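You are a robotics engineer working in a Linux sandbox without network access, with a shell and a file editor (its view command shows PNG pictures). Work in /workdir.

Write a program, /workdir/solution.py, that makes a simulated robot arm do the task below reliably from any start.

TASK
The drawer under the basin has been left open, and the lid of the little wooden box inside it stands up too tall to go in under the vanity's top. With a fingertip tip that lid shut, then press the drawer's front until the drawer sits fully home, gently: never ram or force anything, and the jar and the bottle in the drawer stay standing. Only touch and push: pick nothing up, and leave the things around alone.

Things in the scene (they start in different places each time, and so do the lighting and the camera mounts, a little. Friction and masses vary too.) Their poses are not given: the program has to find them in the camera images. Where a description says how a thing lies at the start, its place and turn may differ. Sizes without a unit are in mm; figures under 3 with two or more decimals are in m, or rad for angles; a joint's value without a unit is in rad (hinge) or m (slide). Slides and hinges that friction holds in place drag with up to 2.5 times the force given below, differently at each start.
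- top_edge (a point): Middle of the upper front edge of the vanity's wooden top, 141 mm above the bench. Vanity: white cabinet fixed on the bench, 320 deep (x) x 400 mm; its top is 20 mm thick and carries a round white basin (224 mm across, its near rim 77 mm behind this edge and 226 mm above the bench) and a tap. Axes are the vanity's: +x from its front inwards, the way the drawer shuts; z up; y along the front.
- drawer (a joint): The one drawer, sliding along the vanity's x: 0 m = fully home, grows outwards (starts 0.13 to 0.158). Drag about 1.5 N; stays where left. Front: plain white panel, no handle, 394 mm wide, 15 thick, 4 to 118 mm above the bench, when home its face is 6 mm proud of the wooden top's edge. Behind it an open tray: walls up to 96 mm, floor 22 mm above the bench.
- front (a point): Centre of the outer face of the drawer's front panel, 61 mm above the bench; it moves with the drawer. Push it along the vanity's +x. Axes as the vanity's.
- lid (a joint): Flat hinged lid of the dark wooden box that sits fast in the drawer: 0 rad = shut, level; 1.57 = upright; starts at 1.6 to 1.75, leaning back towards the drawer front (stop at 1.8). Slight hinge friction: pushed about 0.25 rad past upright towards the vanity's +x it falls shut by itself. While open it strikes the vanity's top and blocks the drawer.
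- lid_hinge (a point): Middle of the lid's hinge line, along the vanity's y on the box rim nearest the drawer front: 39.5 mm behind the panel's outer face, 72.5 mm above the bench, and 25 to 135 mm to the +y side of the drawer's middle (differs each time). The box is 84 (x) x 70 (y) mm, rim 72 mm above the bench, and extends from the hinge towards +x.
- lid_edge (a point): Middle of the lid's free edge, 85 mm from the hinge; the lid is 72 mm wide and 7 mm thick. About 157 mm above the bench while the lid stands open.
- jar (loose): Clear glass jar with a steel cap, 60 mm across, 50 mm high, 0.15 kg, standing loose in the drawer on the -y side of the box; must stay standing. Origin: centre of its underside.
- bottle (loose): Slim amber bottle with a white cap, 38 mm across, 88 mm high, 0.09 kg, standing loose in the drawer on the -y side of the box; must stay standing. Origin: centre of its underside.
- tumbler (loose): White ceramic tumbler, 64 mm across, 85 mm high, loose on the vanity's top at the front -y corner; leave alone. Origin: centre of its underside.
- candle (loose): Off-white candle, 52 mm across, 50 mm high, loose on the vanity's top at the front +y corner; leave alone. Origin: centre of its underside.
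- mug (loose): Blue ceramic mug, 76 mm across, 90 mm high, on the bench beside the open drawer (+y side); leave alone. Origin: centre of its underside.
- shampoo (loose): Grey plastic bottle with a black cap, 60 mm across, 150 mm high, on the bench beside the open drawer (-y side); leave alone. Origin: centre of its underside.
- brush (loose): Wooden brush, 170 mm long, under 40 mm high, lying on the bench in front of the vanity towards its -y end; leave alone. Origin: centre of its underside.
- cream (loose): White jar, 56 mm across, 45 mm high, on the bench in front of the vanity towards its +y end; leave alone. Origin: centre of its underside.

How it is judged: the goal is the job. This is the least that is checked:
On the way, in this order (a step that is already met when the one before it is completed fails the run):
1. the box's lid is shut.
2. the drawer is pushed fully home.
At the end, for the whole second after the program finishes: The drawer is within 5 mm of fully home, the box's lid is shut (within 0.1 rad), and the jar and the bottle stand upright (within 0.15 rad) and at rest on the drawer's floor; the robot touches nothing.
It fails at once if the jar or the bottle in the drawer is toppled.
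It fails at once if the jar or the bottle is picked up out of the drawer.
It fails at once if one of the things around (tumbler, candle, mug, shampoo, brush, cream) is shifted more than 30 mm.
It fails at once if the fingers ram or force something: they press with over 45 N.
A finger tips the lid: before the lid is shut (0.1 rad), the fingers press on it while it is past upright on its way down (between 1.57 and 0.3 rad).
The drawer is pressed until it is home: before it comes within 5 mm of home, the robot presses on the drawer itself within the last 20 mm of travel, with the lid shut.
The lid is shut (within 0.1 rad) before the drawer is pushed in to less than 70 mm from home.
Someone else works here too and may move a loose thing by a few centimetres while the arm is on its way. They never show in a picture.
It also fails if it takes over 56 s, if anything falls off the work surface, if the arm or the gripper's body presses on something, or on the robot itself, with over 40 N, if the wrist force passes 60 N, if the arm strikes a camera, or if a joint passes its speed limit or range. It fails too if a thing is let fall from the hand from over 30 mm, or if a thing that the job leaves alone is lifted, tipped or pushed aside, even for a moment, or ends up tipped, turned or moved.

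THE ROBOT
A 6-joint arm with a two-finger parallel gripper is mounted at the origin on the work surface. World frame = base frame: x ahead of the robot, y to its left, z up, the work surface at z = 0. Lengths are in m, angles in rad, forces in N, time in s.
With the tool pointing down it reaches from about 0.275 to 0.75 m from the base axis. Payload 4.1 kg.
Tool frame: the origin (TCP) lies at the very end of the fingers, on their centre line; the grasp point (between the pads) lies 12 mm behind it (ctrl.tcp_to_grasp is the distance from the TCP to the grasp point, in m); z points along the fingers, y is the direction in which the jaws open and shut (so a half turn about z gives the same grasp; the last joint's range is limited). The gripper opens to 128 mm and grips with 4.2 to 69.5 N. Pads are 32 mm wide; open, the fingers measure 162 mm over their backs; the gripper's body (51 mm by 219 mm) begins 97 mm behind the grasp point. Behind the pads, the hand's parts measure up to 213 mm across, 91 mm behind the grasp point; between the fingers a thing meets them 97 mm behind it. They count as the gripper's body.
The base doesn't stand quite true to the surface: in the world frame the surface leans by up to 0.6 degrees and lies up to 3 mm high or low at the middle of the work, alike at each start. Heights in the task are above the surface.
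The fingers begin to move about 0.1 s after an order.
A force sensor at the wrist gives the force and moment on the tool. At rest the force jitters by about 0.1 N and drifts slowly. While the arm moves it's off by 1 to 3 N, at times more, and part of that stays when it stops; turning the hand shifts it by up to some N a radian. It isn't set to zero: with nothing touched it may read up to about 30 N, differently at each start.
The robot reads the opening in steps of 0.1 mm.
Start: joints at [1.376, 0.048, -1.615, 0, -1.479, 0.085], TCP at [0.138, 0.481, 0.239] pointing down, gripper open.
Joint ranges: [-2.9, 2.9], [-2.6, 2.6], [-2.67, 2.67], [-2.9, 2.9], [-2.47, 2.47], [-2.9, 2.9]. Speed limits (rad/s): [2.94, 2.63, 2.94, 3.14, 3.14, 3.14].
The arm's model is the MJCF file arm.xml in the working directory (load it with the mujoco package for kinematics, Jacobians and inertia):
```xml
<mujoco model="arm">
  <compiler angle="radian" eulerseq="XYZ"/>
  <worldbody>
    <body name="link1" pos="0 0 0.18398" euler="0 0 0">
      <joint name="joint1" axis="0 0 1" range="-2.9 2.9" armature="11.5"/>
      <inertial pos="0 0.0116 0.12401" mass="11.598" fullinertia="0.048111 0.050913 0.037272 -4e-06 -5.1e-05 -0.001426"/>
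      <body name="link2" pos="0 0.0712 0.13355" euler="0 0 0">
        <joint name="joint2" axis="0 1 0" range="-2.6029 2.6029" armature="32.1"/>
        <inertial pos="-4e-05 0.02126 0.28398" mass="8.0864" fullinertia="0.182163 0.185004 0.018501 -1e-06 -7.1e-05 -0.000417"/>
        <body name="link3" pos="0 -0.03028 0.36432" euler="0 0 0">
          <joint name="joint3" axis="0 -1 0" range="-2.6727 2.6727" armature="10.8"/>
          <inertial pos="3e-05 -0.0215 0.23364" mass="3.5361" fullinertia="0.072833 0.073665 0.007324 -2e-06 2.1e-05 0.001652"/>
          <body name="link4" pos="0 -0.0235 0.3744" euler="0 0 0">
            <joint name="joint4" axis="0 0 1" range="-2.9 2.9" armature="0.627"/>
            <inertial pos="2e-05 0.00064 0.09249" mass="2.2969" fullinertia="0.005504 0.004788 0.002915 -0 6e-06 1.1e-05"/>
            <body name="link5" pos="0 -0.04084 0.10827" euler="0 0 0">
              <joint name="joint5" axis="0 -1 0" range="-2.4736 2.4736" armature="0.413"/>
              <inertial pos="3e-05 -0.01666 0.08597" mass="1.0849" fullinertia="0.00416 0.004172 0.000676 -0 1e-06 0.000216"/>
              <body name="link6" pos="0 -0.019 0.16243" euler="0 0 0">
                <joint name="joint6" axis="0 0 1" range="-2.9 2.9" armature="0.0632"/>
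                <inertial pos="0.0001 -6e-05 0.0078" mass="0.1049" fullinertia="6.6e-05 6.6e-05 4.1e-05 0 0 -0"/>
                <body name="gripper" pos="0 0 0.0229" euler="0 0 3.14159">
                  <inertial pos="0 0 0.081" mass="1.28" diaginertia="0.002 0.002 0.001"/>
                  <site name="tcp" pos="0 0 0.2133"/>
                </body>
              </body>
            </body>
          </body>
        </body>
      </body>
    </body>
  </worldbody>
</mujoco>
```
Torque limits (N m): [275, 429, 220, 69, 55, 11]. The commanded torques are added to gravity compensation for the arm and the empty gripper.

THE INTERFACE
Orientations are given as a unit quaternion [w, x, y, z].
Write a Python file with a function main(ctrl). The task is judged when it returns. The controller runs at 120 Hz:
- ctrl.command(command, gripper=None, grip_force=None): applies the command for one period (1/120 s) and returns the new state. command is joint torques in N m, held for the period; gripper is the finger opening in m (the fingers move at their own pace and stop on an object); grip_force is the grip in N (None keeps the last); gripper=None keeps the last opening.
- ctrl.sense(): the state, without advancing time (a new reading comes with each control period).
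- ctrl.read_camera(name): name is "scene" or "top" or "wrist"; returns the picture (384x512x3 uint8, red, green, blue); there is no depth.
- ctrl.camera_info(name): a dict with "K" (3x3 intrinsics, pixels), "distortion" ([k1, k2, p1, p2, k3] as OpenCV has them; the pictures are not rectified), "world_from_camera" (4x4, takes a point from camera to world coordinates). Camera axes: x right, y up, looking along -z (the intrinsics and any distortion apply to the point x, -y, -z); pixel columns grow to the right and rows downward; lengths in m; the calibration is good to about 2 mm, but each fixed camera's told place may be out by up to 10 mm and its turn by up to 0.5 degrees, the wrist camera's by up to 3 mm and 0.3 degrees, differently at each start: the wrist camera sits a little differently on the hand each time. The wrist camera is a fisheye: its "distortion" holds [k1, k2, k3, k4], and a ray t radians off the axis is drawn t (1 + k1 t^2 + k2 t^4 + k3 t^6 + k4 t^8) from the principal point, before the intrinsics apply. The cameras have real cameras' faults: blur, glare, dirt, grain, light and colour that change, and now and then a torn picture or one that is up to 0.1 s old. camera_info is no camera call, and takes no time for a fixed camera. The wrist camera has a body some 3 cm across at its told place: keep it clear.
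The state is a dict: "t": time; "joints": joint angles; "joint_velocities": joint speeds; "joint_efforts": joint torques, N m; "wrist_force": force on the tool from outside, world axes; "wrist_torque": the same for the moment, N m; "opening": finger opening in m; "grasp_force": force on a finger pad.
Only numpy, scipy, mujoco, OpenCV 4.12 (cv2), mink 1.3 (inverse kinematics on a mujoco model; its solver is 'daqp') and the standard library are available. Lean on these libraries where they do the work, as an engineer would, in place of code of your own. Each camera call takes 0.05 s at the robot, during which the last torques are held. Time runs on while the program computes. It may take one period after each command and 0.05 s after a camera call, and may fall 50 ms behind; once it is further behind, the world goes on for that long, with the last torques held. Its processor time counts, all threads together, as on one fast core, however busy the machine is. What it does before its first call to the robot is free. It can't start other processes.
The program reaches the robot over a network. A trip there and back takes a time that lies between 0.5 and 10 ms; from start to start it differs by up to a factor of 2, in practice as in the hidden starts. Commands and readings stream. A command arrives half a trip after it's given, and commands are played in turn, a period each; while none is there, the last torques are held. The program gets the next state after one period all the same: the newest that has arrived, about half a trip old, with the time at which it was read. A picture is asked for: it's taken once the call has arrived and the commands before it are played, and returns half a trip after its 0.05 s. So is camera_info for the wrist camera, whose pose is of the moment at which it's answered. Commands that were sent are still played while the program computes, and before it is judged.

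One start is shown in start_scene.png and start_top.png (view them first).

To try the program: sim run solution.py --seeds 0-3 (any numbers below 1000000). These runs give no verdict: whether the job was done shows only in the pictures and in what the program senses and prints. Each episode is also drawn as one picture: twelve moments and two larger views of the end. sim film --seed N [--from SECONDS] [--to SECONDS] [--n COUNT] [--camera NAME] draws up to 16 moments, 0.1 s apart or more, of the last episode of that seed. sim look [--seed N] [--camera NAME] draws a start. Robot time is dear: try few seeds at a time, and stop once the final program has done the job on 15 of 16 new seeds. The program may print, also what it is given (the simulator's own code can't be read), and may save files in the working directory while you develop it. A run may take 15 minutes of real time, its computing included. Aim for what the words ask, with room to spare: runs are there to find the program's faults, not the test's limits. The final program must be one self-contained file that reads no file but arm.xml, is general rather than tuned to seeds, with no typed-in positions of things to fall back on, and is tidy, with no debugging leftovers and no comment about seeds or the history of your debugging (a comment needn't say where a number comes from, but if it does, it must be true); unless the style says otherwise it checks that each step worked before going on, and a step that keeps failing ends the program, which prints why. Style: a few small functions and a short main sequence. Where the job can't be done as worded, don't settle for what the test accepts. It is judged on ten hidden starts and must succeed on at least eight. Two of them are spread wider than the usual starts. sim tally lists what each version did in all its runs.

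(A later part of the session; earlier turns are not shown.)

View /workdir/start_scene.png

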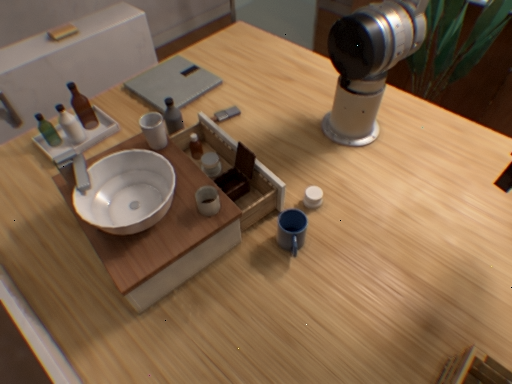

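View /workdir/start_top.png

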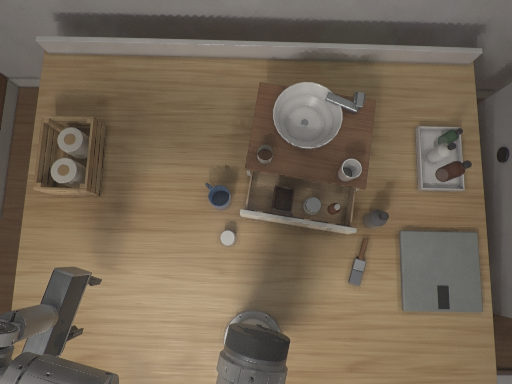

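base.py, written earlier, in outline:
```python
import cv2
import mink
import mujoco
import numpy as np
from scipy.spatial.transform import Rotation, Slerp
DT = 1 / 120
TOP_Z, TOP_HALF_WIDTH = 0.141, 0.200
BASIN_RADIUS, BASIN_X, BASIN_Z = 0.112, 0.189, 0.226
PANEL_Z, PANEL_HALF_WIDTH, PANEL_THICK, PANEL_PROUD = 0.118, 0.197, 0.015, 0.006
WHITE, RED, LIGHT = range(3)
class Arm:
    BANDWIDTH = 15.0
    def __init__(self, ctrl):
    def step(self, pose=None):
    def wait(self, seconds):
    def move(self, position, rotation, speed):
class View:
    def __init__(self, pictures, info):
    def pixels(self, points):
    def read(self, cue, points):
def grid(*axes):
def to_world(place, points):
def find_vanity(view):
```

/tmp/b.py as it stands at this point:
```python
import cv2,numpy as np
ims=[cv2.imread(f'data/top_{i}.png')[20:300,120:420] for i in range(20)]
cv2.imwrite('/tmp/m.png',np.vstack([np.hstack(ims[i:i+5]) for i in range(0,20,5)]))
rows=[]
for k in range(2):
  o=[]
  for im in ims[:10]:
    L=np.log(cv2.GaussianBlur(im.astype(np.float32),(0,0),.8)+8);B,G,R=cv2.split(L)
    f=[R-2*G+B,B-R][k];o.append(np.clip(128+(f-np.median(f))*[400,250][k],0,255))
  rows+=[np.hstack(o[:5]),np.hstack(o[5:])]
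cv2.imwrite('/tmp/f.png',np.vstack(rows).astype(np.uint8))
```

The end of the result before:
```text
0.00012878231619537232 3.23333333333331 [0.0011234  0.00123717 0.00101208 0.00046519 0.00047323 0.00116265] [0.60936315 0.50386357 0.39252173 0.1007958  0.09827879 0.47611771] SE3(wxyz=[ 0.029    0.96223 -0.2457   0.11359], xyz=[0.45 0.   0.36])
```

```bash
cd /workdir; sim run look.py --seeds 9-11; cat > /tmp/d.py <<'E'
import sys;sys.path.insert(0,'.')
from base import *
import pickle,glob
np.set_printoptions(precision=2,suppress=True,linewidth=200)
o=[];m=mujoco.MjModel.from_xml_path('arm.xml');d=mujoco.MjData(m)
def fk(q):d.qpos[:]=q;mujoco.mj_kinematics(m,d);return d.site_xpos[0].copy()
for f in sorted(glob.glob('data/l_*')):
    D=pickle.load(open(f,'rb'));o.append(np.hstack([np.median(D[k][0],0).astype(np.uint8)[...,::-1] for k in ('A','B','C','sceneC')]))
cv2.imwrite('/tmp/m.png',np.vstack(o))
for r in D['log'][::20]:print(round(r[0],2),(fk(r[7:13])-fk(r[1:7]))*1e3,(r[7:13]-r[1:7])*1e3,r[19:22],r[22:])
E
python /tmp/d.py
```

View /tmp/m.png

```text
seed 9: ran (14.77 s)
  peaks (forces smoothed over 0.04 s; joint_speed as a share of its limit): {'wrist_N': 1.56, 'joint_speed': 0.29}
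  printed:
    [ 0.63795053 -0.13340987  0.12        0.15      ]
    data/l_1799216430939.pkl
seed 10: ran (14.13 s)
  peaks (forces smoothed over 0.04 s; joint_speed as a share of its limit): {'wrist_N': 1.57, 'joint_speed': 0.38}
  printed:
    [ 0.58663988 -0.03640348 -0.26        0.14      ]
    data/l_1799216430234.pkl
seed 11: ran (13.77 s)
  peaks (forces smoothed over 0.04 s; joint_speed as a share of its limit): {'wrist_N': 1.71, 'joint_speed': 0.38}
  printed:
    [0.60935086 0.14346601 0.04       0.13      ]
    data/l_1799216429792.pkl
seed 9 drawn, picture: /workdir/pics/film_5_9.png
seed 10 drawn, picture: /workdir/pics/film_5_10.png
seed 11 drawn, picture: /workdir/pics/film_5_11.png
3 run
0.0 [0. 0. 0.] [0. 0. 0. 0. 0. 0.] [-3.24 -2.16 -4.59] [0. 0. 0. 0. 0. 0.]
0.37 [ 0.01 -0.   -0.01] [-0.01  0.01 -0.01 -0.01  0.   -0.  ] [-3.2  -2.24 -4.62] [ 0.01 -0.01  0.01  0.   -0.    0.  ]
0.64 [-0.02  0.04 -0.01] [ 0.06  0.11  0.09  0.01  0.01 -0.04] [-3.27 -2.04 -4.51] [ 0.01 -0.04  0.01  0.   -0.    0.  ]
0.81 [-1.27  0.78 -0.11] [ 1.2   1.29  1.36  2.05 -0.08 -5.21] [-4.22 -0.5  -4.7 ] [-0.79 -2.31 -0.75 -0.05 -0.01  0.01]
0.98 [-1.66  1.68 -0.15] [  0.98   0.89   1.04   3.93   2.05 -10.45] [-2.62 -1.85 -4.01] [-2.3  -6.31 -2.16 -0.32 -0.06  0.06]
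1.14 [-0.67  1.92 -0.02] [ 0.41 -0.12  0.13  2.57  3.94 -7.11] [-2.97 -2.34 -4.7 ] [-3.15 -7.31 -2.75 -0.56 -0.23  0.12]
1.31 [-0.18  1.25  0.01] [ 0.21 -0.25 -0.09  1.31  2.81 -3.52] [-2.8  -1.96 -5.31] [-3.53 -6.63 -2.79 -0.7  -0.4   0.15]
1.48 [-0.05  0.72 -0.  ] [ 0.25 -0.19 -0.13  0.63  1.66  2.26] [-3.15 -1.26 -5.59] [-3.82 -5.91 -2.72 -0.77 -0.51  0.16]
1.64 [ 0.01  0.39 -0.02] [ 0.22 -0.11 -0.13  0.25  0.94 16.69] [-4.17 -2.93 -3.84] [-4.11 -5.46 -2.57 -0.8  -0.57  0.1 ]
1.81 [ 0.02  0.21 -0.  ] [ 0.2  -0.15 -0.13  0.08  0.55 17.69] [-3.54 -3.47 -4.07] [-4.34 -5.06 -2.43 -0.81 -0.6  -0.01]
1.98 [ 0.17 -0.02  0.03] [ 0.23 -0.14 -0.15 -0.57  0.34 11.43] [-2.43 -2.67 -4.77] [-4.59 -4.55 -2.28 -0.82 -0.62 -0.1 ]
2.14 [ 1.1  -1.22  0.26] [ 0.25 -0.14 -0.23 -4.35  0.24  6.53] [-3.19 -0.9  -4.65] [-4.82 -4.09 -2.1  -0.67 -0.64 -0.15]
2.31 [ 1.54 -2.72  0.09] [ 0.25 -0.21 -1.08 -8.06  0.32  3.64] [-3.69 -2.43 -5.05] [-5.02 -3.61 -1.6  -0.21 -0.64 -0.18]
2.48 [ 0.56 -2.28 -0.18] [ 0.14 -0.38 -1.3  -5.87 -0.2   1.99] [-3.4  -2.24 -4.06] [-5.16 -2.98 -0.18  0.29 -0.64 -0.2 ]
2.64 [-1.59 -1.94 -0.21] [-0.06 -0.97 -0.86 -3.19 -4.7   0.99] [-2.77 -2.56 -4.43] [-5.16 -0.59  1.04  0.6  -0.53 -0.21]
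2.81 [-2.88 -1.28 -0.38] [-0.13 -0.76 -0.48 -1.47 -7.42  0.33] [-3.48 -2.72 -4.33] [-5.01  2.32  1.79  0.76 -0.19 -0.21]
2.98 [-2.08 -0.48 -0.3 ] [-0.11 -0.46 -0.28 -0.61 -5.13 -0.22] [-3.68 -2.54 -4.28] [-4.85  4.3   2.22  0.83  0.13 -0.21]
3.14 [-1.21 -0.12 -0.22] [-0.17 -0.2  -0.18 -0.19 -2.91 -0.57] [-3.98 -2.57 -4.56] [-4.69  5.35  2.5   0.86  0.33 -0.21]
3.31 [-0.64  0.   -0.12] [-0.15 -0.12 -0.09 -0.03 -1.55 -0.82] [-3.44 -2.5  -4.53] [-4.47  5.85  2.65  0.87  0.44 -0.2 ]
3.48 [-0.33  0.04 -0.08] [-0.08 -0.07 -0.09  0.02 -0.78 -0.96] [-4.56 -3.04 -5.79] [-4.35  6.19  2.75  0.87  0.5  -0.2 ]
3.64 [-0.08 -0.18 -0.02] [-0.46  0.38  0.34  0.08 -0.38 -0.92] [-3.43 -3.42 -4.81] [-4.13  5.92  2.71  0.87  0.52 -0.19]
3.81 [ 0.04 -0.32  0.05] [-0.69  0.69  0.75  0.11 -0.33 -0.65] [-3.34 -3.32 -4.81] [-3.35  3.95  2.07  0.88  0.53 -0.19]
3.98 [-0.04 -0.19  0.04] [-0.46  0.37  0.46  0.09 -0.37 -0.64] [-3.6  -2.71 -4.74] [-2.71  2.45  1.5   0.88  0.54 -0.18]
4.14 [-0.04 -0.18  0.05] [-0.45  0.37  0.47  0.09 -0.37 -0.64] [-3.63 -2.56 -4.91] [-2.17  1.27  1.01  0.89  0.55 -0.18]
4.31 [-0.04 -0.18  0.05] [-0.45  0.37  0.46  0.08 -0.38 -0.64] [-3.64 -2.56 -4.8 ] [-1.63  0.1   0.52  0.89  0.56 -0.18]
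4.58 [-0.04 -0.18  0.05] [-0.45  0.37  0.47  0.09 -0.37 -0.65] [-3.62 -2.5  -4.9 ] [-1.08 -1.06  0.03  0.89  0.58 -0.17]
4.79 [-0.14 -0.05  0.07] [-1.07 -0.3  -0.07  1.1  -0.2  -2.77] [-4.52 -3.44 -4.29] [-0.43 -1.89 -0.38  0.89  0.59 -0.17]
4.96 [1.88 2.15 0.19] [ -2.17  -1.73  -1.4    9.13   4.47 -20.37] [-5.22 -3.18 -4.14] [ 1.54  1.69  0.45  0.55  0.54 -0.1 ]
5.12 [3.53 1.87 0.09] [ -1.12  -1.04  -1.19   7.65   9.02 -18.88] [-3.79 -2.88 -4.49] [ 3.44  6.55  1.85 -0.04  0.2   0.03]
5.29 [ 2.56  1.23 -0.13] [ -0.29  -0.28  -0.51   4.11   6.53 -10.93] [-2.53 -2.97 -5.12] [ 4.07  8.35  2.69 -0.43 -0.18  0.12]
5.46 [ 1.57  0.94 -0.34] [ 0.42  1.02  0.64  1.98  3.19 -4.53] [-2.04 -2.1  -5.23] [ 3.93  7.33  2.73 -0.64 -0.42  0.17]
5.62 [ 0.73  0.67 -0.19] [ 0.49  1.05  0.95  1.05  0.87 -0.73] [-3.51 -2.29 -4.6 ] [ 3.23  3.3   1.8  -0.76 -0.54  0.18]
5.79 [ 0.28  0.4  -0.01] [ 0.4   0.59  0.73  0.47 -0.03  0.3 ] [-3.63 -2.61 -4.83] [ 2.7   1.1   1.02 -0.83 -0.57  0.18]
5.96 [0.23 0.29 0.04] [ 0.4   0.55  0.74  0.17 -0.17  0.38] [-3.79 -2.71 -4.78] [ 2.2  -0.76  0.27 -0.86 -0.57  0.18]
6.12 [0.18 0.23 0.11] [ 0.41  0.4   0.69  0.01 -0.24  0.38] [-3.8  -2.72 -4.63] [ 1.7  -2.24 -0.5  -0.87 -0.57  0.18]
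6.45 [0.09 0.22 0.14] [ 0.39  0.12  0.43  0.01 -0.23  0.38] [-3.81 -2.65 -4.7 ] [ 1.19 -3.1  -1.07 -0.88 -0.57  0.18]
6.62 [-1.59  0.47  0.16] [ 1.1   0.69  1.07 -0.52 -5.12  2.87] [-2.88 -1.84 -4.74] [ 0.41 -3.95 -1.72 -0.89 -0.51  0.17]
6.78 [-3.01 -0.96  0.37] [ 1.32  0.91  1.37 -4.64 -8.78 17.39] [-3.2  -2.27 -5.04] [-1.14 -6.76 -3.11 -0.77 -0.15  0.12]
6.95 [-2.46 -2.87  0.43] [ 0.77 -0.01  0.14 -8.74 -5.75 18.37] [-3.67 -2.83 -4.39] [-2.3  -8.12 -3.9  -0.28  0.21 -0.  ]
7.12 [-1.57 -2.12  0.2 ] [ 0.46 -0.23 -0.23 -6.38 -3.11 11.63] [-3.51 -2.94 -5.35] [-2.86 -7.51 -3.82  0.25  0.42 -0.09]
7.28 [-0.88 -1.18  0.05] [ 0.3  -0.16 -0.22 -3.71 -1.52  6.5 ] [-3.68 -3.19 -5.13] [-3.21 -6.81 -3.58  0.59  0.53 -0.15]
7.45 [-0.46 -0.62  0.03] [ 0.19 -0.13 -0.11 -2.03 -0.74  3.57] [-3.78 -2.68 -4.  ] [-3.43 -6.29 -3.41  0.78  0.59 -0.18]
7.62 [-0.24 -0.32 -0.01] [ 0.19 -0.1  -0.11 -1.18 -0.28  2.24] [-4.26 -2.3  -4.59] [-3.63 -5.97 -3.3   0.89  0.61 -0.19]
7.78 [-0.14 -0.18 -0.03] [ 0.2  -0.13 -0.18 -0.79 -0.04  1.57] [-4.   -2.48 -4.85] [-3.85 -5.6  -3.15  0.95  0.62 -0.2 ]
7.95 [-0.2  -0.17 -0.11] [-0.4  -0.5  -0.62 -0.14  0.26  0.34] [-4.31 -2.92 -5.21] [-3.8  -4.75 -2.79  0.99  0.62 -0.21]
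8.12 [-0.07 -0.06 -0.12] [-0.67 -0.45 -0.62  0.59  0.45 -1.55] [-4.16 -2.97 -4.95] [-3.09 -3.05 -2.03  0.98  0.61 -0.21]
8.28 [ 0.01  0.03 -0.09] [-0.51 -0.29 -0.44  0.69  0.41 -1.79] [-3.72 -2.67 -4.62] [-2.48 -2.08 -1.51  0.94  0.6  -0.2 ]
8.45 [ 0.01  0.02 -0.09] [-0.52 -0.29 -0.45  0.69  0.41 -1.8 ] [-3.76 -2.61 -4.71] [-1.9  -1.2  -1.03  0.9   0.59 -0.19]
8.62 [ 0.02  0.03 -0.08] [-0.51 -0.3  -0.44  0.7   0.4  -1.8 ] [-3.83 -2.56 -4.74] [-1.31 -0.31 -0.54  0.87  0.58 -0.18]
8.93 [ 0.01  0.03 -0.09] [-0.51 -0.28 -0.44  0.69  0.4  -1.79] [-3.83 -2.64 -4.71] [-0.73  0.57 -0.05  0.83  0.56 -0.16]
9.26 [ 0.01  0.03 -0.09] [-0.51 -0.29 -0.44  0.69  0.41 -1.79] [-3.78 -2.63 -4.74] [-0.15  1.46  0.43  0.79  0.55 -0.15]
9.43 [-0.17  0.03 -0.15] [-0.83 -0.34 -0.52  0.85  0.03 -2.45] [-4.11 -2.9  -4.83] [ 0.54  2.41  0.95  0.75  0.54 -0.14]
9.59 [-0.05  0.43 -0.12] [-0.8  -0.28 -0.39  1.92 -0.24 -6.81] [-4.33 -2.82 -4.73] [ 1.53  3.4   1.48  0.67  0.56 -0.12]
9.76 [ 0.38  1.09 -0.05] [ -0.5   -0.13  -0.17   3.63  -0.09 -13.77] [-3.99 -2.74 -4.41] [ 2.26  4.01  1.8   0.5   0.57 -0.06]
9.93 [ 0.74  1.75 -0.01] [ -0.28  -0.05  -0.06   5.35   0.05 -13.92] [-3.91 -2.64 -4.57] [2.62 4.26 1.93 0.2  0.58 0.03]
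10.09 [ 0.77  1.85 -0.01] [-0.23 -0.03 -0.06  5.58  0.07 -8.7 ] [-4.28 -2.79 -4.73] [ 2.82  4.4   2.02 -0.2   0.58  0.1 ]
10.26 [ 0.47  1.16 -0.02] [-0.14 -0.01 -0.04  3.49  0.04 -4.64] [-3.77 -2.55 -4.83] [ 2.96  4.41  2.1  -0.51  0.59  0.14]
10.42 [0.27 0.62 0.03] [-0.06 -0.03  0.04  1.86  0.02 -2.35] [-3.81 -2.81 -4.86] [ 3.03  4.44  2.08 -0.69  0.59  0.16]
10.59 [0.14 0.33 0.  ] [-0.01 -0.01 -0.01  0.97  0.05 -1.2 ] [-4.06 -2.8  -4.67] [ 3.04  4.55  2.07 -0.79  0.59  0.17]
10.76 [ 0.06  0.16 -0.02] [-0.02  0.02 -0.02  0.49  0.03 -0.54] [-3.99 -2.89 -4.53] [ 3.05  4.55  2.08 -0.83  0.58  0.18]
10.92 [ 0.02  0.1  -0.01] [ 0.03  0.01  0.    0.23 -0.03 -0.24] [-3.64 -2.84 -4.75] [ 3.04  4.48  2.1  -0.86  0.59  0.18]
11.09 [0.04 0.04 0.02] [ 0.01  0.04  0.07  0.11 -0.01 -0.06] [-3.9  -2.47 -4.49] [ 3.02  4.43  2.08 -0.87  0.59  0.18]
11.26 [0.07 0.03 0.01] [0.08 0.12 0.1  0.05 0.05 0.08] [-3.78 -2.79 -4.65] [ 2.99  4.14  1.97 -0.88  0.58  0.18]
11.42 [ 0.03  0.02 -0.01] [0.05 0.06 0.02 0.03 0.05 0.09] [-3.95 -2.88 -4.64] [ 2.9   3.82  1.91 -0.88  0.58  0.18]
11.59 [-0.03  0.06 -0.  ] [-0.04 -0.07 -0.04  0.16 -0.08 -0.45] [-4.24 -2.9  -4.68] [ 2.89  3.85  1.95 -0.89  0.58  0.18]
11.76 [0.06 0.15 0.02] [-0.04 -0.05 -0.01  0.48  0.02 -0.56] [-3.94 -2.78 -4.97] [ 2.94  4.    1.99 -0.91  0.59  0.18]
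11.92 [-0.02 -0.04  0.  ] [-0.03 -0.01 -0.01 -0.06 -0.01  0.34] [-4.09 -3.   -4.85] [ 2.97  4.07  2.01 -0.92  0.58  0.18]
12.09 [-0.02 -0.08  0.02] [-0.01 -0.02  0.03 -0.21 -0.01  0.36] [-4.11 -2.8  -4.92] [ 2.98  4.11  1.98 -0.91  0.58  0.18]
12.26 [-0.01 -0.05  0.01] [ 0.02 -0.01 -0.01 -0.15  0.03  0.24] [-3.77 -3.01 -4.87] [ 2.98  4.18  1.97 -0.9   0.58  0.18]
12.42 [ 0.01 -0.04  0.03] [-0.02 -0.03  0.02 -0.07  0.04  0.12] [-3.98 -2.79 -4.57] [ 2.98  4.19  1.98 -0.89  0.58  0.18]
12.59 [-0.02 -0.02 -0.01] [-0.02  0.   -0.01 -0.03 -0.02  0.07] [-3.83 -2.81 -4.64] [ 2.99  4.25  1.99 -0.89  0.58  0.18]
12.76 [-0.01 -0.    0.01] [ 0.   -0.05 -0.02 -0.02 -0.01  0.  ] [-3.92 -2.99 -4.85] [ 3.01  4.3   1.99 -0.89  0.58  0.18]
12.92 [ 0.01 -0.02  0.01] [ 0.01  0.01  0.03 -0.04  0.01  0.01] [-3.81 -2.98 -4.58] [ 2.99  4.36  2.   -0.89  0.58  0.18]
13.09 [ 0.01  0.   -0.01] [ 0.03  0.05  0.03 -0.02 -0.    0.03] [-3.85 -2.9  -4.73] [ 2.98  4.25  1.95 -0.88  0.58  0.18]
13.26 [ 0.01 -0.   -0.02] [ 0.02  0.07  0.03 -0.03 -0.    0.03] [-3.92 -2.95 -4.63] [ 2.95  4.05  1.93 -0.88  0.58  0.18]
13.42 [0.02 0.   0.  ] [ 0.04  0.07  0.06 -0.02 -0.    0.03] [-4.01 -2.89 -4.6 ] [ 2.93  3.83  1.87 -0.88  0.58  0.18]
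```

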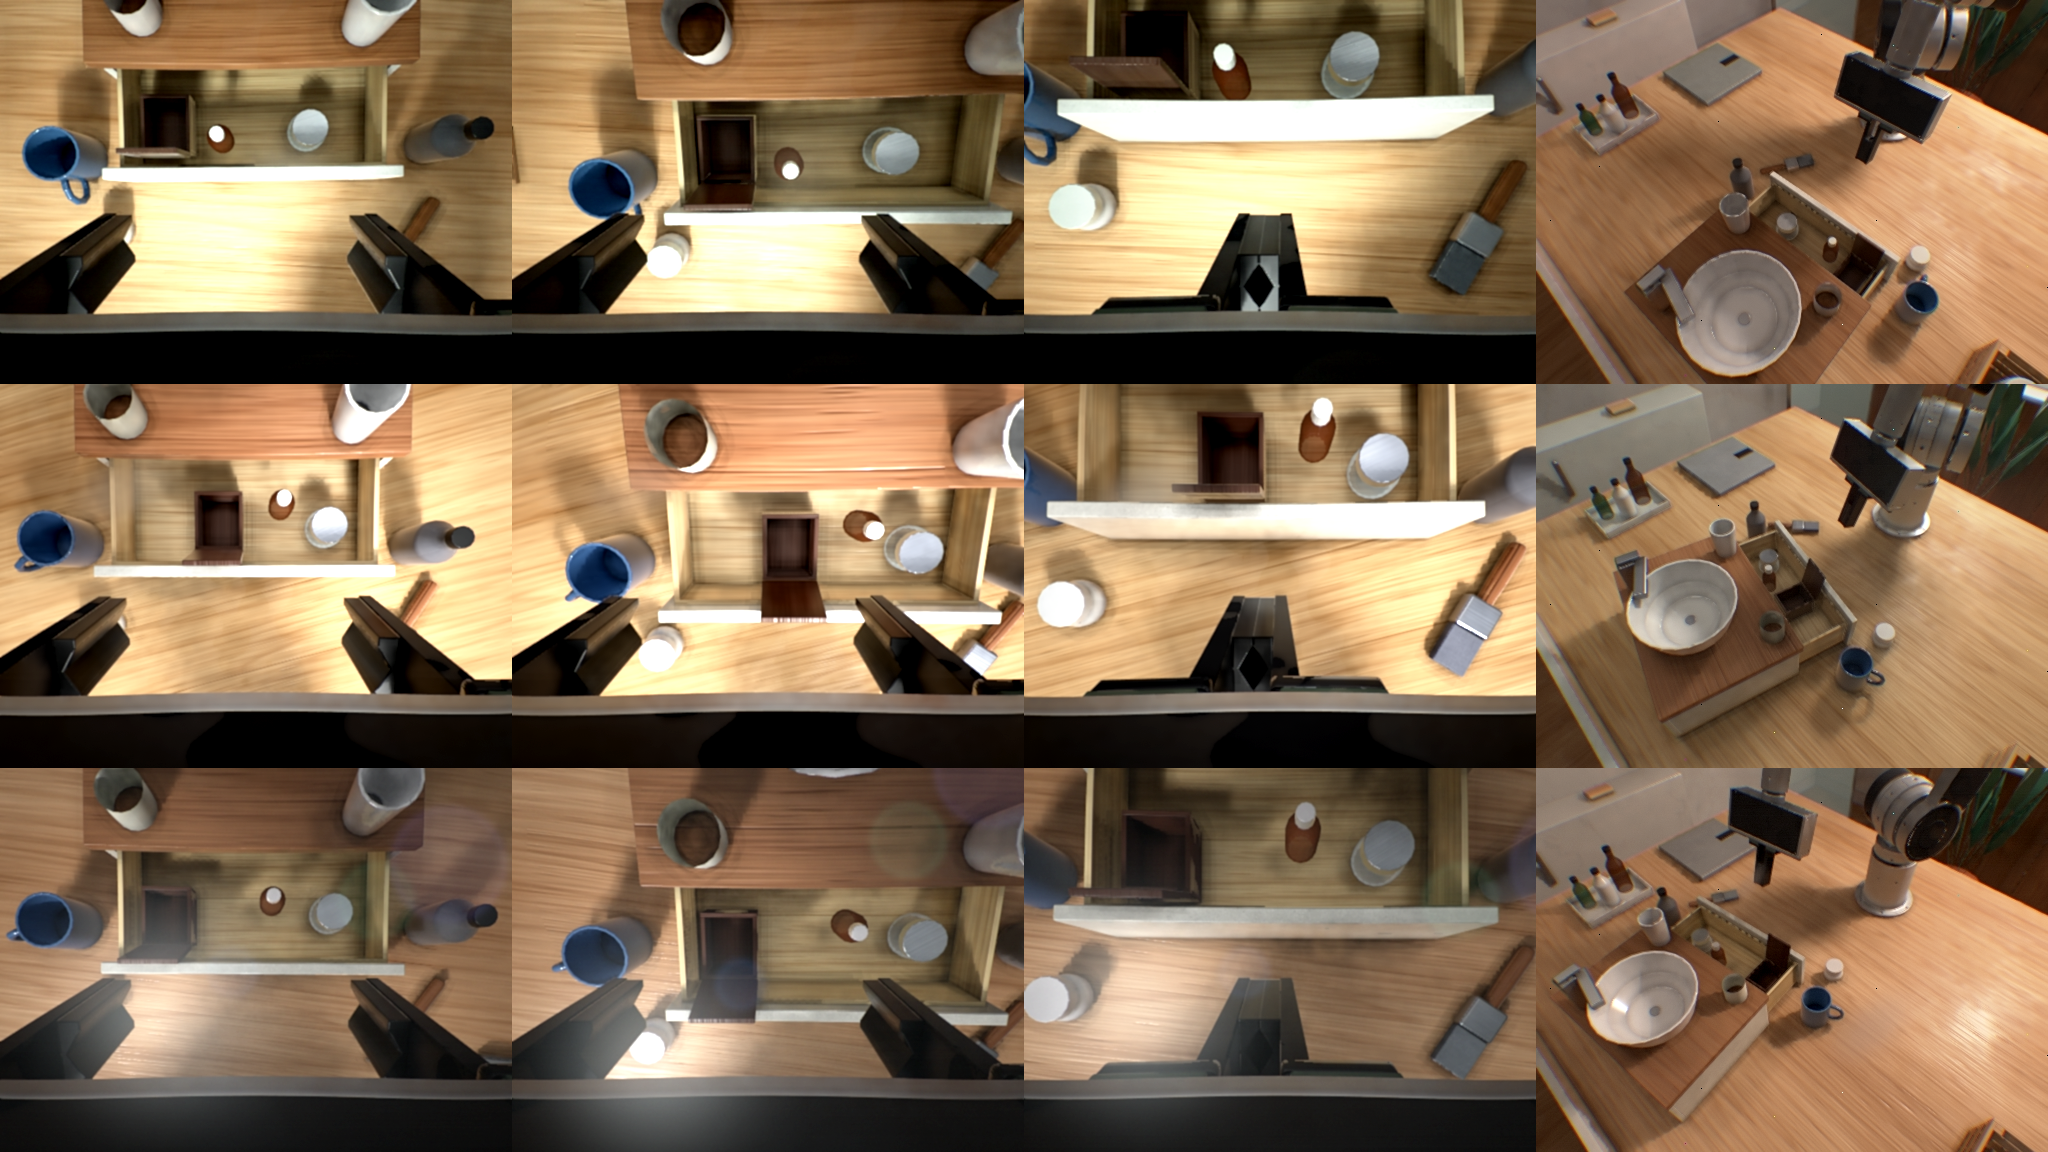

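```bash
cd /workdir; cat > solution.py <<'E'
"""Tip the box's lid shut with a fingertip, then press the vanity's drawer home.

The top camera finds the vanity roughly; the wrist camera measures it and checks each step.
A frame is (x, y, yaw) on the bench with the vanity's axes: `front` lies under the middle
of the drawer's outer face, `hinge` under the middle of the lid's hinge.
"""
import cv2
import mink
import mujoco
import numpy as np

DT = 1 / 120

# Sizes of the things, m.
BASIN_RADIUS, BASIN_Z, BASIN_SETBACK = 0.112, 0.226, 0.189
TOP_UNDERSIDE_Z = 0.121
PANEL_Z, PANEL_HALF_WIDTH, PANEL_THICKNESS, PANEL_PROUD = 0.118, 0.197, 0.015, 0.006
HINGE_SETBACK, HINGE_Z = 0.0395, 0.0725
BOX_LENGTH, BOX_HALF_WIDTH, LID_THICKNESS = 0.084, 0.035, 0.007
FINGER_HALF_WIDTH = 0.016

# How the hand works.
LEAN = 0.24                                       # rad: the fingertip leads, the hand trails
SURVEY_Z, PEEK_Z, CLEAR_Z, PUSH_Z = 0.36, 0.26, 0.21, 0.08   # fingertip heights, m
FAST, NEAR, PUSH, CREEP = 0.25, 0.12, 0.03, 0.007            # m/s
TURN_RATE, RAMP = 0.8, 0.4                        # rad/s, s
BUMP_FORCE, BLOCKED_FORCE, SEATED_FORCE = 20.0, 13.0, 7.0    # N
HOME_TOLERANCE = 0.004                            # m
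TRIES = 2

WHITE, RED, DARK_WOOD = range(3)                  # colour cues
MIN_CONTRAST = 0.12


class Failure(Exception):
    """A step did not work, and the job cannot go on."""


def grid(*axes):
    """All combinations of the axes' values, one to a row."""
    return np.stack(np.meshgrid(*axes, indexing="ij"), -1).reshape(-1, len(axes))


def to_world(frame, point):
    """World coordinates of points given in frames; the two broadcast."""
    x, y, yaw = np.moveaxis(frame, -1, 0)
    u, v, z = np.moveaxis(point, -1, 0)
    c, s = np.cos(yaw), np.sin(yaw)
    return np.stack(np.broadcast_arrays(x + c * u - s * v, y + s * u + c * v, z), -1)


def shifted(frame, shift):
    """The frame moved by (dx, dy, dyaw) along its own axes."""
    return to_world(frame, shift) + frame * [0, 0, 1]


class Arm:
    """Moves the leading edge of the fingertips along smooth, force-guarded paths."""

    BANDWIDTH = 15.0  # rad/s

    def __init__(self, ctrl):
        self.ctrl = ctrl
        self.model = mujoco.MjModel.from_xml_path("arm.xml")
        self.goal = mink.Configuration(self.model)
        self.task = mink.FrameTask("tcp", "site", position_cost=1.0, orientation_cost=0.3)
        self.limits = [mink.ConfigurationLimit(self.model),
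                       mink.VelocityLimit(self.model, {f"joint{i}": 2.0 for i in range(1, 7)})]
        self.state = ctrl.sense()
        self.goal.update(np.array(self.state["joints"]))
        self.force = np.array(self.state["wrist_force"])
        self.speed, self.trim = np.zeros(6), np.zeros(6)

    def step(self, speed):
        """Advance the goal at these joint speeds for a period, under inertia-scaled PID."""
        w, inertia = self.BANDWIDTH, np.zeros((6, 6))
        mujoco.mj_forward(self.model, self.goal.data)
        mujoco.mj_fullM(self.model, self.goal.data, inertia)
        error = self.goal.q - self.state["joints"]
        lag = self.speed - self.state["joint_velocities"]
        self.trim += inertia @ error * w ** 3 / 6 * DT
        torque = inertia @ ((speed - self.speed) / DT + w * w * error + 1.7 * w * lag)
        self.state = self.ctrl.command(torque + self.trim, gripper=0.0, grip_force=10.0)
        self.force += 0.2 * (self.state["wrist_force"] - self.force)
        self.goal.integrate_inplace(speed, DT)
        self.speed = speed

    def wait(self, seconds):
        self.speed = np.zeros(6)
        for _ in range(round(seconds / DT)):
            self.step(np.zeros(6))

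    def plan(self, frame, points, lean, speed):
        """Tool poses, a period apart, that take the fingertip through the frame's points."""
        edge = mink.SE3.from_translation(np.array([FINGER_HALF_WIDTH, 0, 0]))
        start = self.goal.get_transform_frame_to_world("tcp", "site") @ edge
        turn = mink.SO3.from_rpy_radians(np.pi, -lean, frame[2]).minus(start.rotation())
        path = np.vstack([start.translation(), to_world(frame, points)])
        along = np.r_[0, np.cumsum(np.linalg.norm(np.diff(path, axis=0), axis=1))]
        duration = max(along[-1] / speed, np.linalg.norm(turn) / TURN_RATE, RAMP) + RAMP
        t = np.arange(DT, duration, DT)
        pace = np.sin(np.pi / 2 * np.minimum(np.minimum(t, duration - t) / RAMP, 1)) ** 2
        for share in np.cumsum(pace) / pace.sum():
            position = np.array([np.interp(share * along[-1], along, axis) for axis in path.T])
            rotation = start.rotation().plus(share * turn)
            yield mink.SE3.from_rotation_and_translation(rotation, position) @ edge.inverse()

    def feel(self, frame, points, speed, limit, lean=LEAN):
        """Follow a path; stop and return True if the force changes by more than the limit."""
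        baseline = self.force.copy()
        for pose in self.plan(frame, points, lean, speed):
            self.task.set_target(pose)
            self.step(mink.solve_ik(self.goal, [self.task], DT, "daqp", damping=1e-4,
                                    limits=self.limits))
            if np.linalg.norm(self.force - baseline) > limit:
                self.wait(0.05)
                return True
        return False

    def move(self, frame, points, speed, lean=LEAN):
        """Follow a path that should be free."""
        if self.feel(frame, points, speed, BUMP_FORCE, lean):
            raise Failure("the hand met something on a path that should be free")


class View:
    """A camera's picture, the median of three taken at rest, as colour cues."""

    def __init__(self, arm, camera):
        arm.wait(0.25)
        pictures = []
        for _ in range(3):
            pictures.append(arm.ctrl.read_camera(camera))
            arm.wait(0.05)
        self.info = arm.ctrl.camera_info(camera)
        picture = np.median(pictures, axis=0).astype(np.float32)
        r, g, b = cv2.split(np.log(cv2.GaussianBlur(picture, (0, 0), 1.0) + 8))
        self.cues = {WHITE: 3 * (b - r), RED: 5 * (r - g), DARK_WOOD: 2 * (r - 2 * g + b) - g}

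    def pixels(self, points):
        """Where world points appear in the picture."""
        pose, K, k = (np.array(self.info[key]) for key in ("world_from_camera", "K", "distortion"))
        rays = (points.reshape(-1, 3) - pose[:3, 3]) @ pose[:3, :3] * [1, -1, -1]
        project = cv2.fisheye.projectPoints if len(k) == 4 else cv2.projectPoints
        pixels = project(rays[:, None], np.zeros(3), np.zeros(3), K, k)[0]
        return pixels.reshape(*points.shape[:-1], 2).astype(np.float32)

    def contrast(self, cue, outline, frames):
        """For each frame, how far the cue is stronger inside the outline than outside, -1 to 1."""
        inside, outside = (
            cv2.remap(self.cues[cue], self.pixels(to_world(frames.reshape(-1, 1, 3), points)),
                      None, cv2.INTER_LINEAR, borderMode=cv2.BORDER_REPLICATE)
            for points in outline)
        return np.tanh(inside - outside).mean(axis=1)

    def find(self, what, cue, outline, frames):
        """The one of the frames in which the outline fits the picture best."""
        scores = self.contrast(cue, outline, frames)
        if scores.max() < MIN_CONTRAST:
            raise Failure(f"cannot see {what}")
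        return frames[scores.argmax()]


def edges(*lines):
    """An outline, as points just inside and just outside, from (points, outward step) pairs."""
    return [np.vstack([points + side * np.array(step) for points, step in lines])
            for side in (-1, 1)]


def basin_outline(margin):
    angles = np.linspace(0, 2 * np.pi, 16, endpoint=False)
    outward = np.c_[np.cos(angles), np.sin(angles), np.zeros(16)]
    return edges((BASIN_RADIUS * outward + [0, 0, BASIN_Z], margin * outward))


def panel_outline(before, behind, count):
    """The panel's top against the bench this far before it and the tray this far behind it."""
    ys = np.linspace(-PANEL_HALF_WIDTH, PANEL_HALF_WIDTH, count)
    return (grid([0.002, PANEL_THICKNESS - 0.002], ys, [PANEL_Z]),
            grid([-before, PANEL_THICKNESS + behind], ys, [PANEL_Z]))


def box_sides(xs, zs, margin):
    """The two sides of the box or its lid at these places in the hinge's frame."""
    return edges(*[(grid(xs, [side * BOX_HALF_WIDTH], zs), [0, side * margin, 0])
                   for side in (-1, 1)])


def span(reach, step):
    return np.arange(-reach, reach + step / 2, step)


def spot_drawer(arm):
    """The front's rough frame, from the top camera: find the basin, then the panel near it."""
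    view = View(arm, "top")
    bench = grid(np.arange(0.35, 1.15, 0.02), span(0.5, 0.02), [0])
    basin = view.find("the basin", WHITE, basin_outline(0.022), bench)
    nearby = shifted(basin, grid(span(0.028, 0.004), span(0.028, 0.004), [0]))
    basin = view.find("the basin", WHITE, basin_outline(0.007), nearby)
    turned = shifted(basin, grid([0], [0], span(1.1, 0.02)))
    setbacks = BASIN_SETBACK + PANEL_PROUD + np.arange(0.11, 0.18, 0.005)
    around = shifted(turned[:, None], grid(-setbacks, [0], [0])).reshape(-1, 3)
    return view.find("the drawer's front", WHITE, panel_outline(0.035, 0.007, 12), around)


def survey_drawer(arm, front):
    """Look down on the panel with the wrist camera; return its exact frame and the view."""
    arm.move(front, [0, 0, SURVEY_Z], FAST, lean=0.15)
    view = View(arm, "wrist")
    for margin, shifts in ((0.006, grid(span(0.04, 0.002), [0], span(0.08, 0.01))),
                           (0.006, grid([0], span(0.08, 0.002), [0])),
                           (0.002, grid(span(0.006, 0.0005), [0], span(0.024, 0.002)))):
        front = view.find("the drawer's front", WHITE, panel_outline(margin, margin + 0.001, 60),
                          shifted(front, shifts))
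    return front, view


def find_home(view, front):
    """The frame that the front has when the drawer is home, from the wooden top's edge."""
    outline = edges((grid([PANEL_PROUD], span(0.16, 0.004), [TOP_UNDERSIDE_Z]), [-0.002, 0, 0]))
    frames = shifted(front, grid(np.arange(0.11, 0.18, 0.0005), [0], [0]))
    return view.find("the wooden top's edge", RED, outline, frames)


def find_hinge(view, front):
    """The hinge's frame, from the sides of the box's rim."""
    outline = box_sides(np.linspace(0.005, BOX_LENGTH - 0.005, 20), [HINGE_Z], 0.007)
    frames = shifted(front, grid([HINGE_SETBACK], np.arange(0, 0.16, 0.001), [0]))
    return view.find("the box", DARK_WOOD, outline, frames)


def lid_showing(arm, hinge):
    """Look back at the hinge from beyond the box: how clearly does a lid stand there?"""
    arm.move(hinge, [0.025, 0, PEEK_Z], FAST, lean=-0.15)
    outline = box_sides([0], HINGE_Z + np.linspace(0.03, 0.075, 12), 0.012)
    return View(arm, "wrist").contrast(DARK_WOOD, outline, hinge)[0]


def tip_lid(arm, hinge):
    """Come in over the panel and sweep the fingertip round the hinge, behind the lid."""
    radius, angles = 0.069, np.linspace(np.pi / 2, 0.55, 30)
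    arc = np.c_[radius * np.cos(angles), np.zeros(30), HINGE_Z + radius * np.sin(angles)]
    arm.move(hinge, [-HINGE_SETBACK, 0, CLEAR_Z], FAST)
    arm.move(hinge, [-HINGE_SETBACK, 0, arc[0, 2]], NEAR)
    blocked = arm.feel(hinge, arc, PUSH, BLOCKED_FORCE)
    arm.move(hinge, [-HINGE_SETBACK if blocked else arc[-1, 0], 0, CLEAR_Z], NEAR)
    return not blocked


def shut_lid(arm, hinge):
    standing = lid_showing(arm, hinge)
    if standing < MIN_CONTRAST:
        raise Failure("cannot see the lid standing on the box")
    for _ in range(TRIES):
        if tip_lid(arm, hinge) and lid_showing(arm, hinge) < standing / 2:
            return
    raise Failure("the lid does not shut")


def press_drawer(arm, front, travel):
    """Push the front in, creeping at the end; return whether it met a firm stop there."""
    standoff, last_stretch, overrun = 0.02, 0.012, 0.02
    arm.move(front, [-standoff, 0, CLEAR_Z], FAST)
    arm.move(front, [-standoff, 0, PUSH_Z], NEAR)
    blocked = arm.feel(front, [travel - last_stretch, 0, PUSH_Z], PUSH, BLOCKED_FORCE)
    seated = not blocked and arm.feel(front, [travel + overrun, 0, PUSH_Z], CREEP, SEATED_FORCE)
    back = -standoff if blocked else travel - standoff
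    arm.move(front, [back, 0, PUSH_Z], NEAR)
    arm.move(front, [back, 0, CLEAR_Z], FAST)
    return seated


def shut_drawer(arm, front, home):
    inwards = np.array([np.cos(home[2]), np.sin(home[2]), 0])
    for _ in range(TRIES):
        if not press_drawer(arm, front, (home - front) @ inwards):
            continue
        front, _ = survey_drawer(arm, home)
        if (home - front) @ inwards < HOME_TOLERANCE:
            return
    raise Failure("the drawer does not go fully home under a gentle push")


def main(ctrl):
    arm = Arm(ctrl)
    try:
        front, view = survey_drawer(arm, spot_drawer(arm))
        home, hinge = find_home(view, front), find_hinge(view, front)
        shut_lid(arm, hinge)
        shut_drawer(arm, front, home)
        print("Done: the lid is shut and the drawer is home.")
    except Failure as failure:
        print(f"Stopped: {failure}.")
    arm.wait(0.2)
E
cat > /tmp/off.py <<'E'
import sys;sys.path.insert(0,'.')
import solution as S, numpy as np, cv2,pickle,glob,time
np.set_printoptions(precision=4,suppress=True,linewidth=200)
class A:
    def __init__(s,d):s.d=d;s.ctrl=s;s.i=0
    def wait(s,t):pass
    def move(s,*a,**k):pass
    def read_camera(s,n):s.i+=1;return s.d[0][s.i%len(s.d[0])]
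    def camera_info(s,n):return s.d[1]
oc=S.View.contrast;SC=[]
def c(s,*a):
    r=oc(s,*a);SC.append(r);return r
S.View.contrast=c
def draw(d,v,items):
    im=cv2.resize(np.median(d[0],0).astype(np.uint8)[...,::-1],None,fx=2,fy=2)
    for f,P in items:cv2.polylines(im,[(v.pixels(S.to_world(f,np.array(P)))*2+.5).round().astype(np.int32)],False,(0,255,0))
    return im
def line(x,z):return S.grid([x],np.linspace(-.197,.197,20),[z])
BOX=[[0,-.035,.072],[0,.035,.072],[.084,.035,.072],[.084,-.035,.072],[0,-.035,.072]]
if __name__=='__main__':
  o=[]
  for f in sorted(glob.glob('data/l_*')):
    D=pickle.load(open(f,'rb'));SC.clear();t=time.process_time()
    f0=S.spot_drawer(A(D['top']));fr,v=S.survey_drawer(A(D['A']),f0);h=S.find_home(v,fr);g=S.find_hinge(v,fr);S.lid_showing(A(D['B']),g)
    print(f0,fr,np.linalg.norm(h-fr),np.array([s.max() for s in SC]),time.process_time()-t)
    it=[(fr,line(0,.118)),(h,line(.006,.121)),(g,BOX)]
    o.append(np.hstack([draw(D[k],S.View(A(D[k]),''),it)[:500] for k in 'AB']))
  cv2.imwrite('/tmp/m.png',np.vstack(o))
  D=pickle.load(open(sorted(glob.glob('data/g_*'))[1],'rb'))
  for i in range(20):
    SC.clear();print(i,S.spot_drawer(A(([cv2.imread(f'data/top_{i}.png')[...,::-1]],D['top'][1]))),np.array([s.max() for s in SC]))
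E
python /tmp/off.py
```

View /tmp/m.png

```text
[0.4736 0.1605 0.06  ] [0.4826 0.135  0.046 ] 0.13600000000000007 [0.6964 0.6178 0.5392 0.7916 0.8304 0.535  0.4195 0.9513 0.8777] 0.26110720099999996
[ 0.4494  0.0314 -0.26  ] [ 0.4465 -0.0009 -0.26  ] 0.145 [0.8757 0.812  0.5847 0.7634 0.8355 0.7569 0.5055 0.9769 0.9521] 0.10820503800000014
[ 0.4795 -0.1253  0.12  ] [ 0.4769 -0.1578  0.116 ] 0.15150000000000008 [0.7554 0.7142 0.6177 0.5443 0.6082 0.5261 0.4077 0.4409 0.6355] 0.11135878700000013
0 [0.473 0.    0.   ] [0.7464 0.6864 0.4692]
1 [0.4429 0.1197 0.38  ] [0.7938 0.7341 0.6212]
2 [ 0.5024  0.0913 -0.28  ] [0.8315 0.7177 0.704 ]
3 [ 0.4839  0.0036 -0.26  ] [0.7493 0.6747 0.5751]
4 [ 0.5233  0.1225 -0.52  ] [0.7493 0.7128 0.5954]
5 [0.4941 0.1896 0.02  ] [0.6808 0.6216 0.5433]
6 [ 0.4576 -0.0815 -0.12  ] [0.6875 0.6872 0.6536]
7 [ 0.5062  0.0957 -0.34  ] [0.7558 0.7042 0.7023]
8 [0.5333 0.0422 0.04  ] [0.7137 0.6506 0.579 ]
9 [ 0.4587 -0.1344  0.1   ] [0.7686 0.7313 0.6087]
10 [ 0.4551  0.0051 -0.22  ] [0.8609 0.8005 0.5561]
11 [0.498 0.142 0.08 ] [0.6945 0.6149 0.5593]
12 [ 0.5281  0.2028 -0.08  ] [0.6884 0.6144 0.6899]
13 [ 0.5452  0.0478 -0.16  ] [0.6309 0.5755 0.6278]
14 [ 0.4206 -0.0593 -0.26  ] [0.7946 0.7096 0.6191]
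15 [0.522 0.104 0.   ] [0.6988 0.5882 0.6458]
16 [ 0.453 -0.032  0.   ] [0.7114 0.6865 0.6122]
17 [ 0.45  -0.054 -0.08 ] [0.7998 0.7439 0.6119]
18 [0.4673 0.1618 0.04  ] [0.7697 0.6873 0.5498]
19 [ 0.5256  0.2343 -0.6   ] [0.8294 0.7411 0.5428]
```

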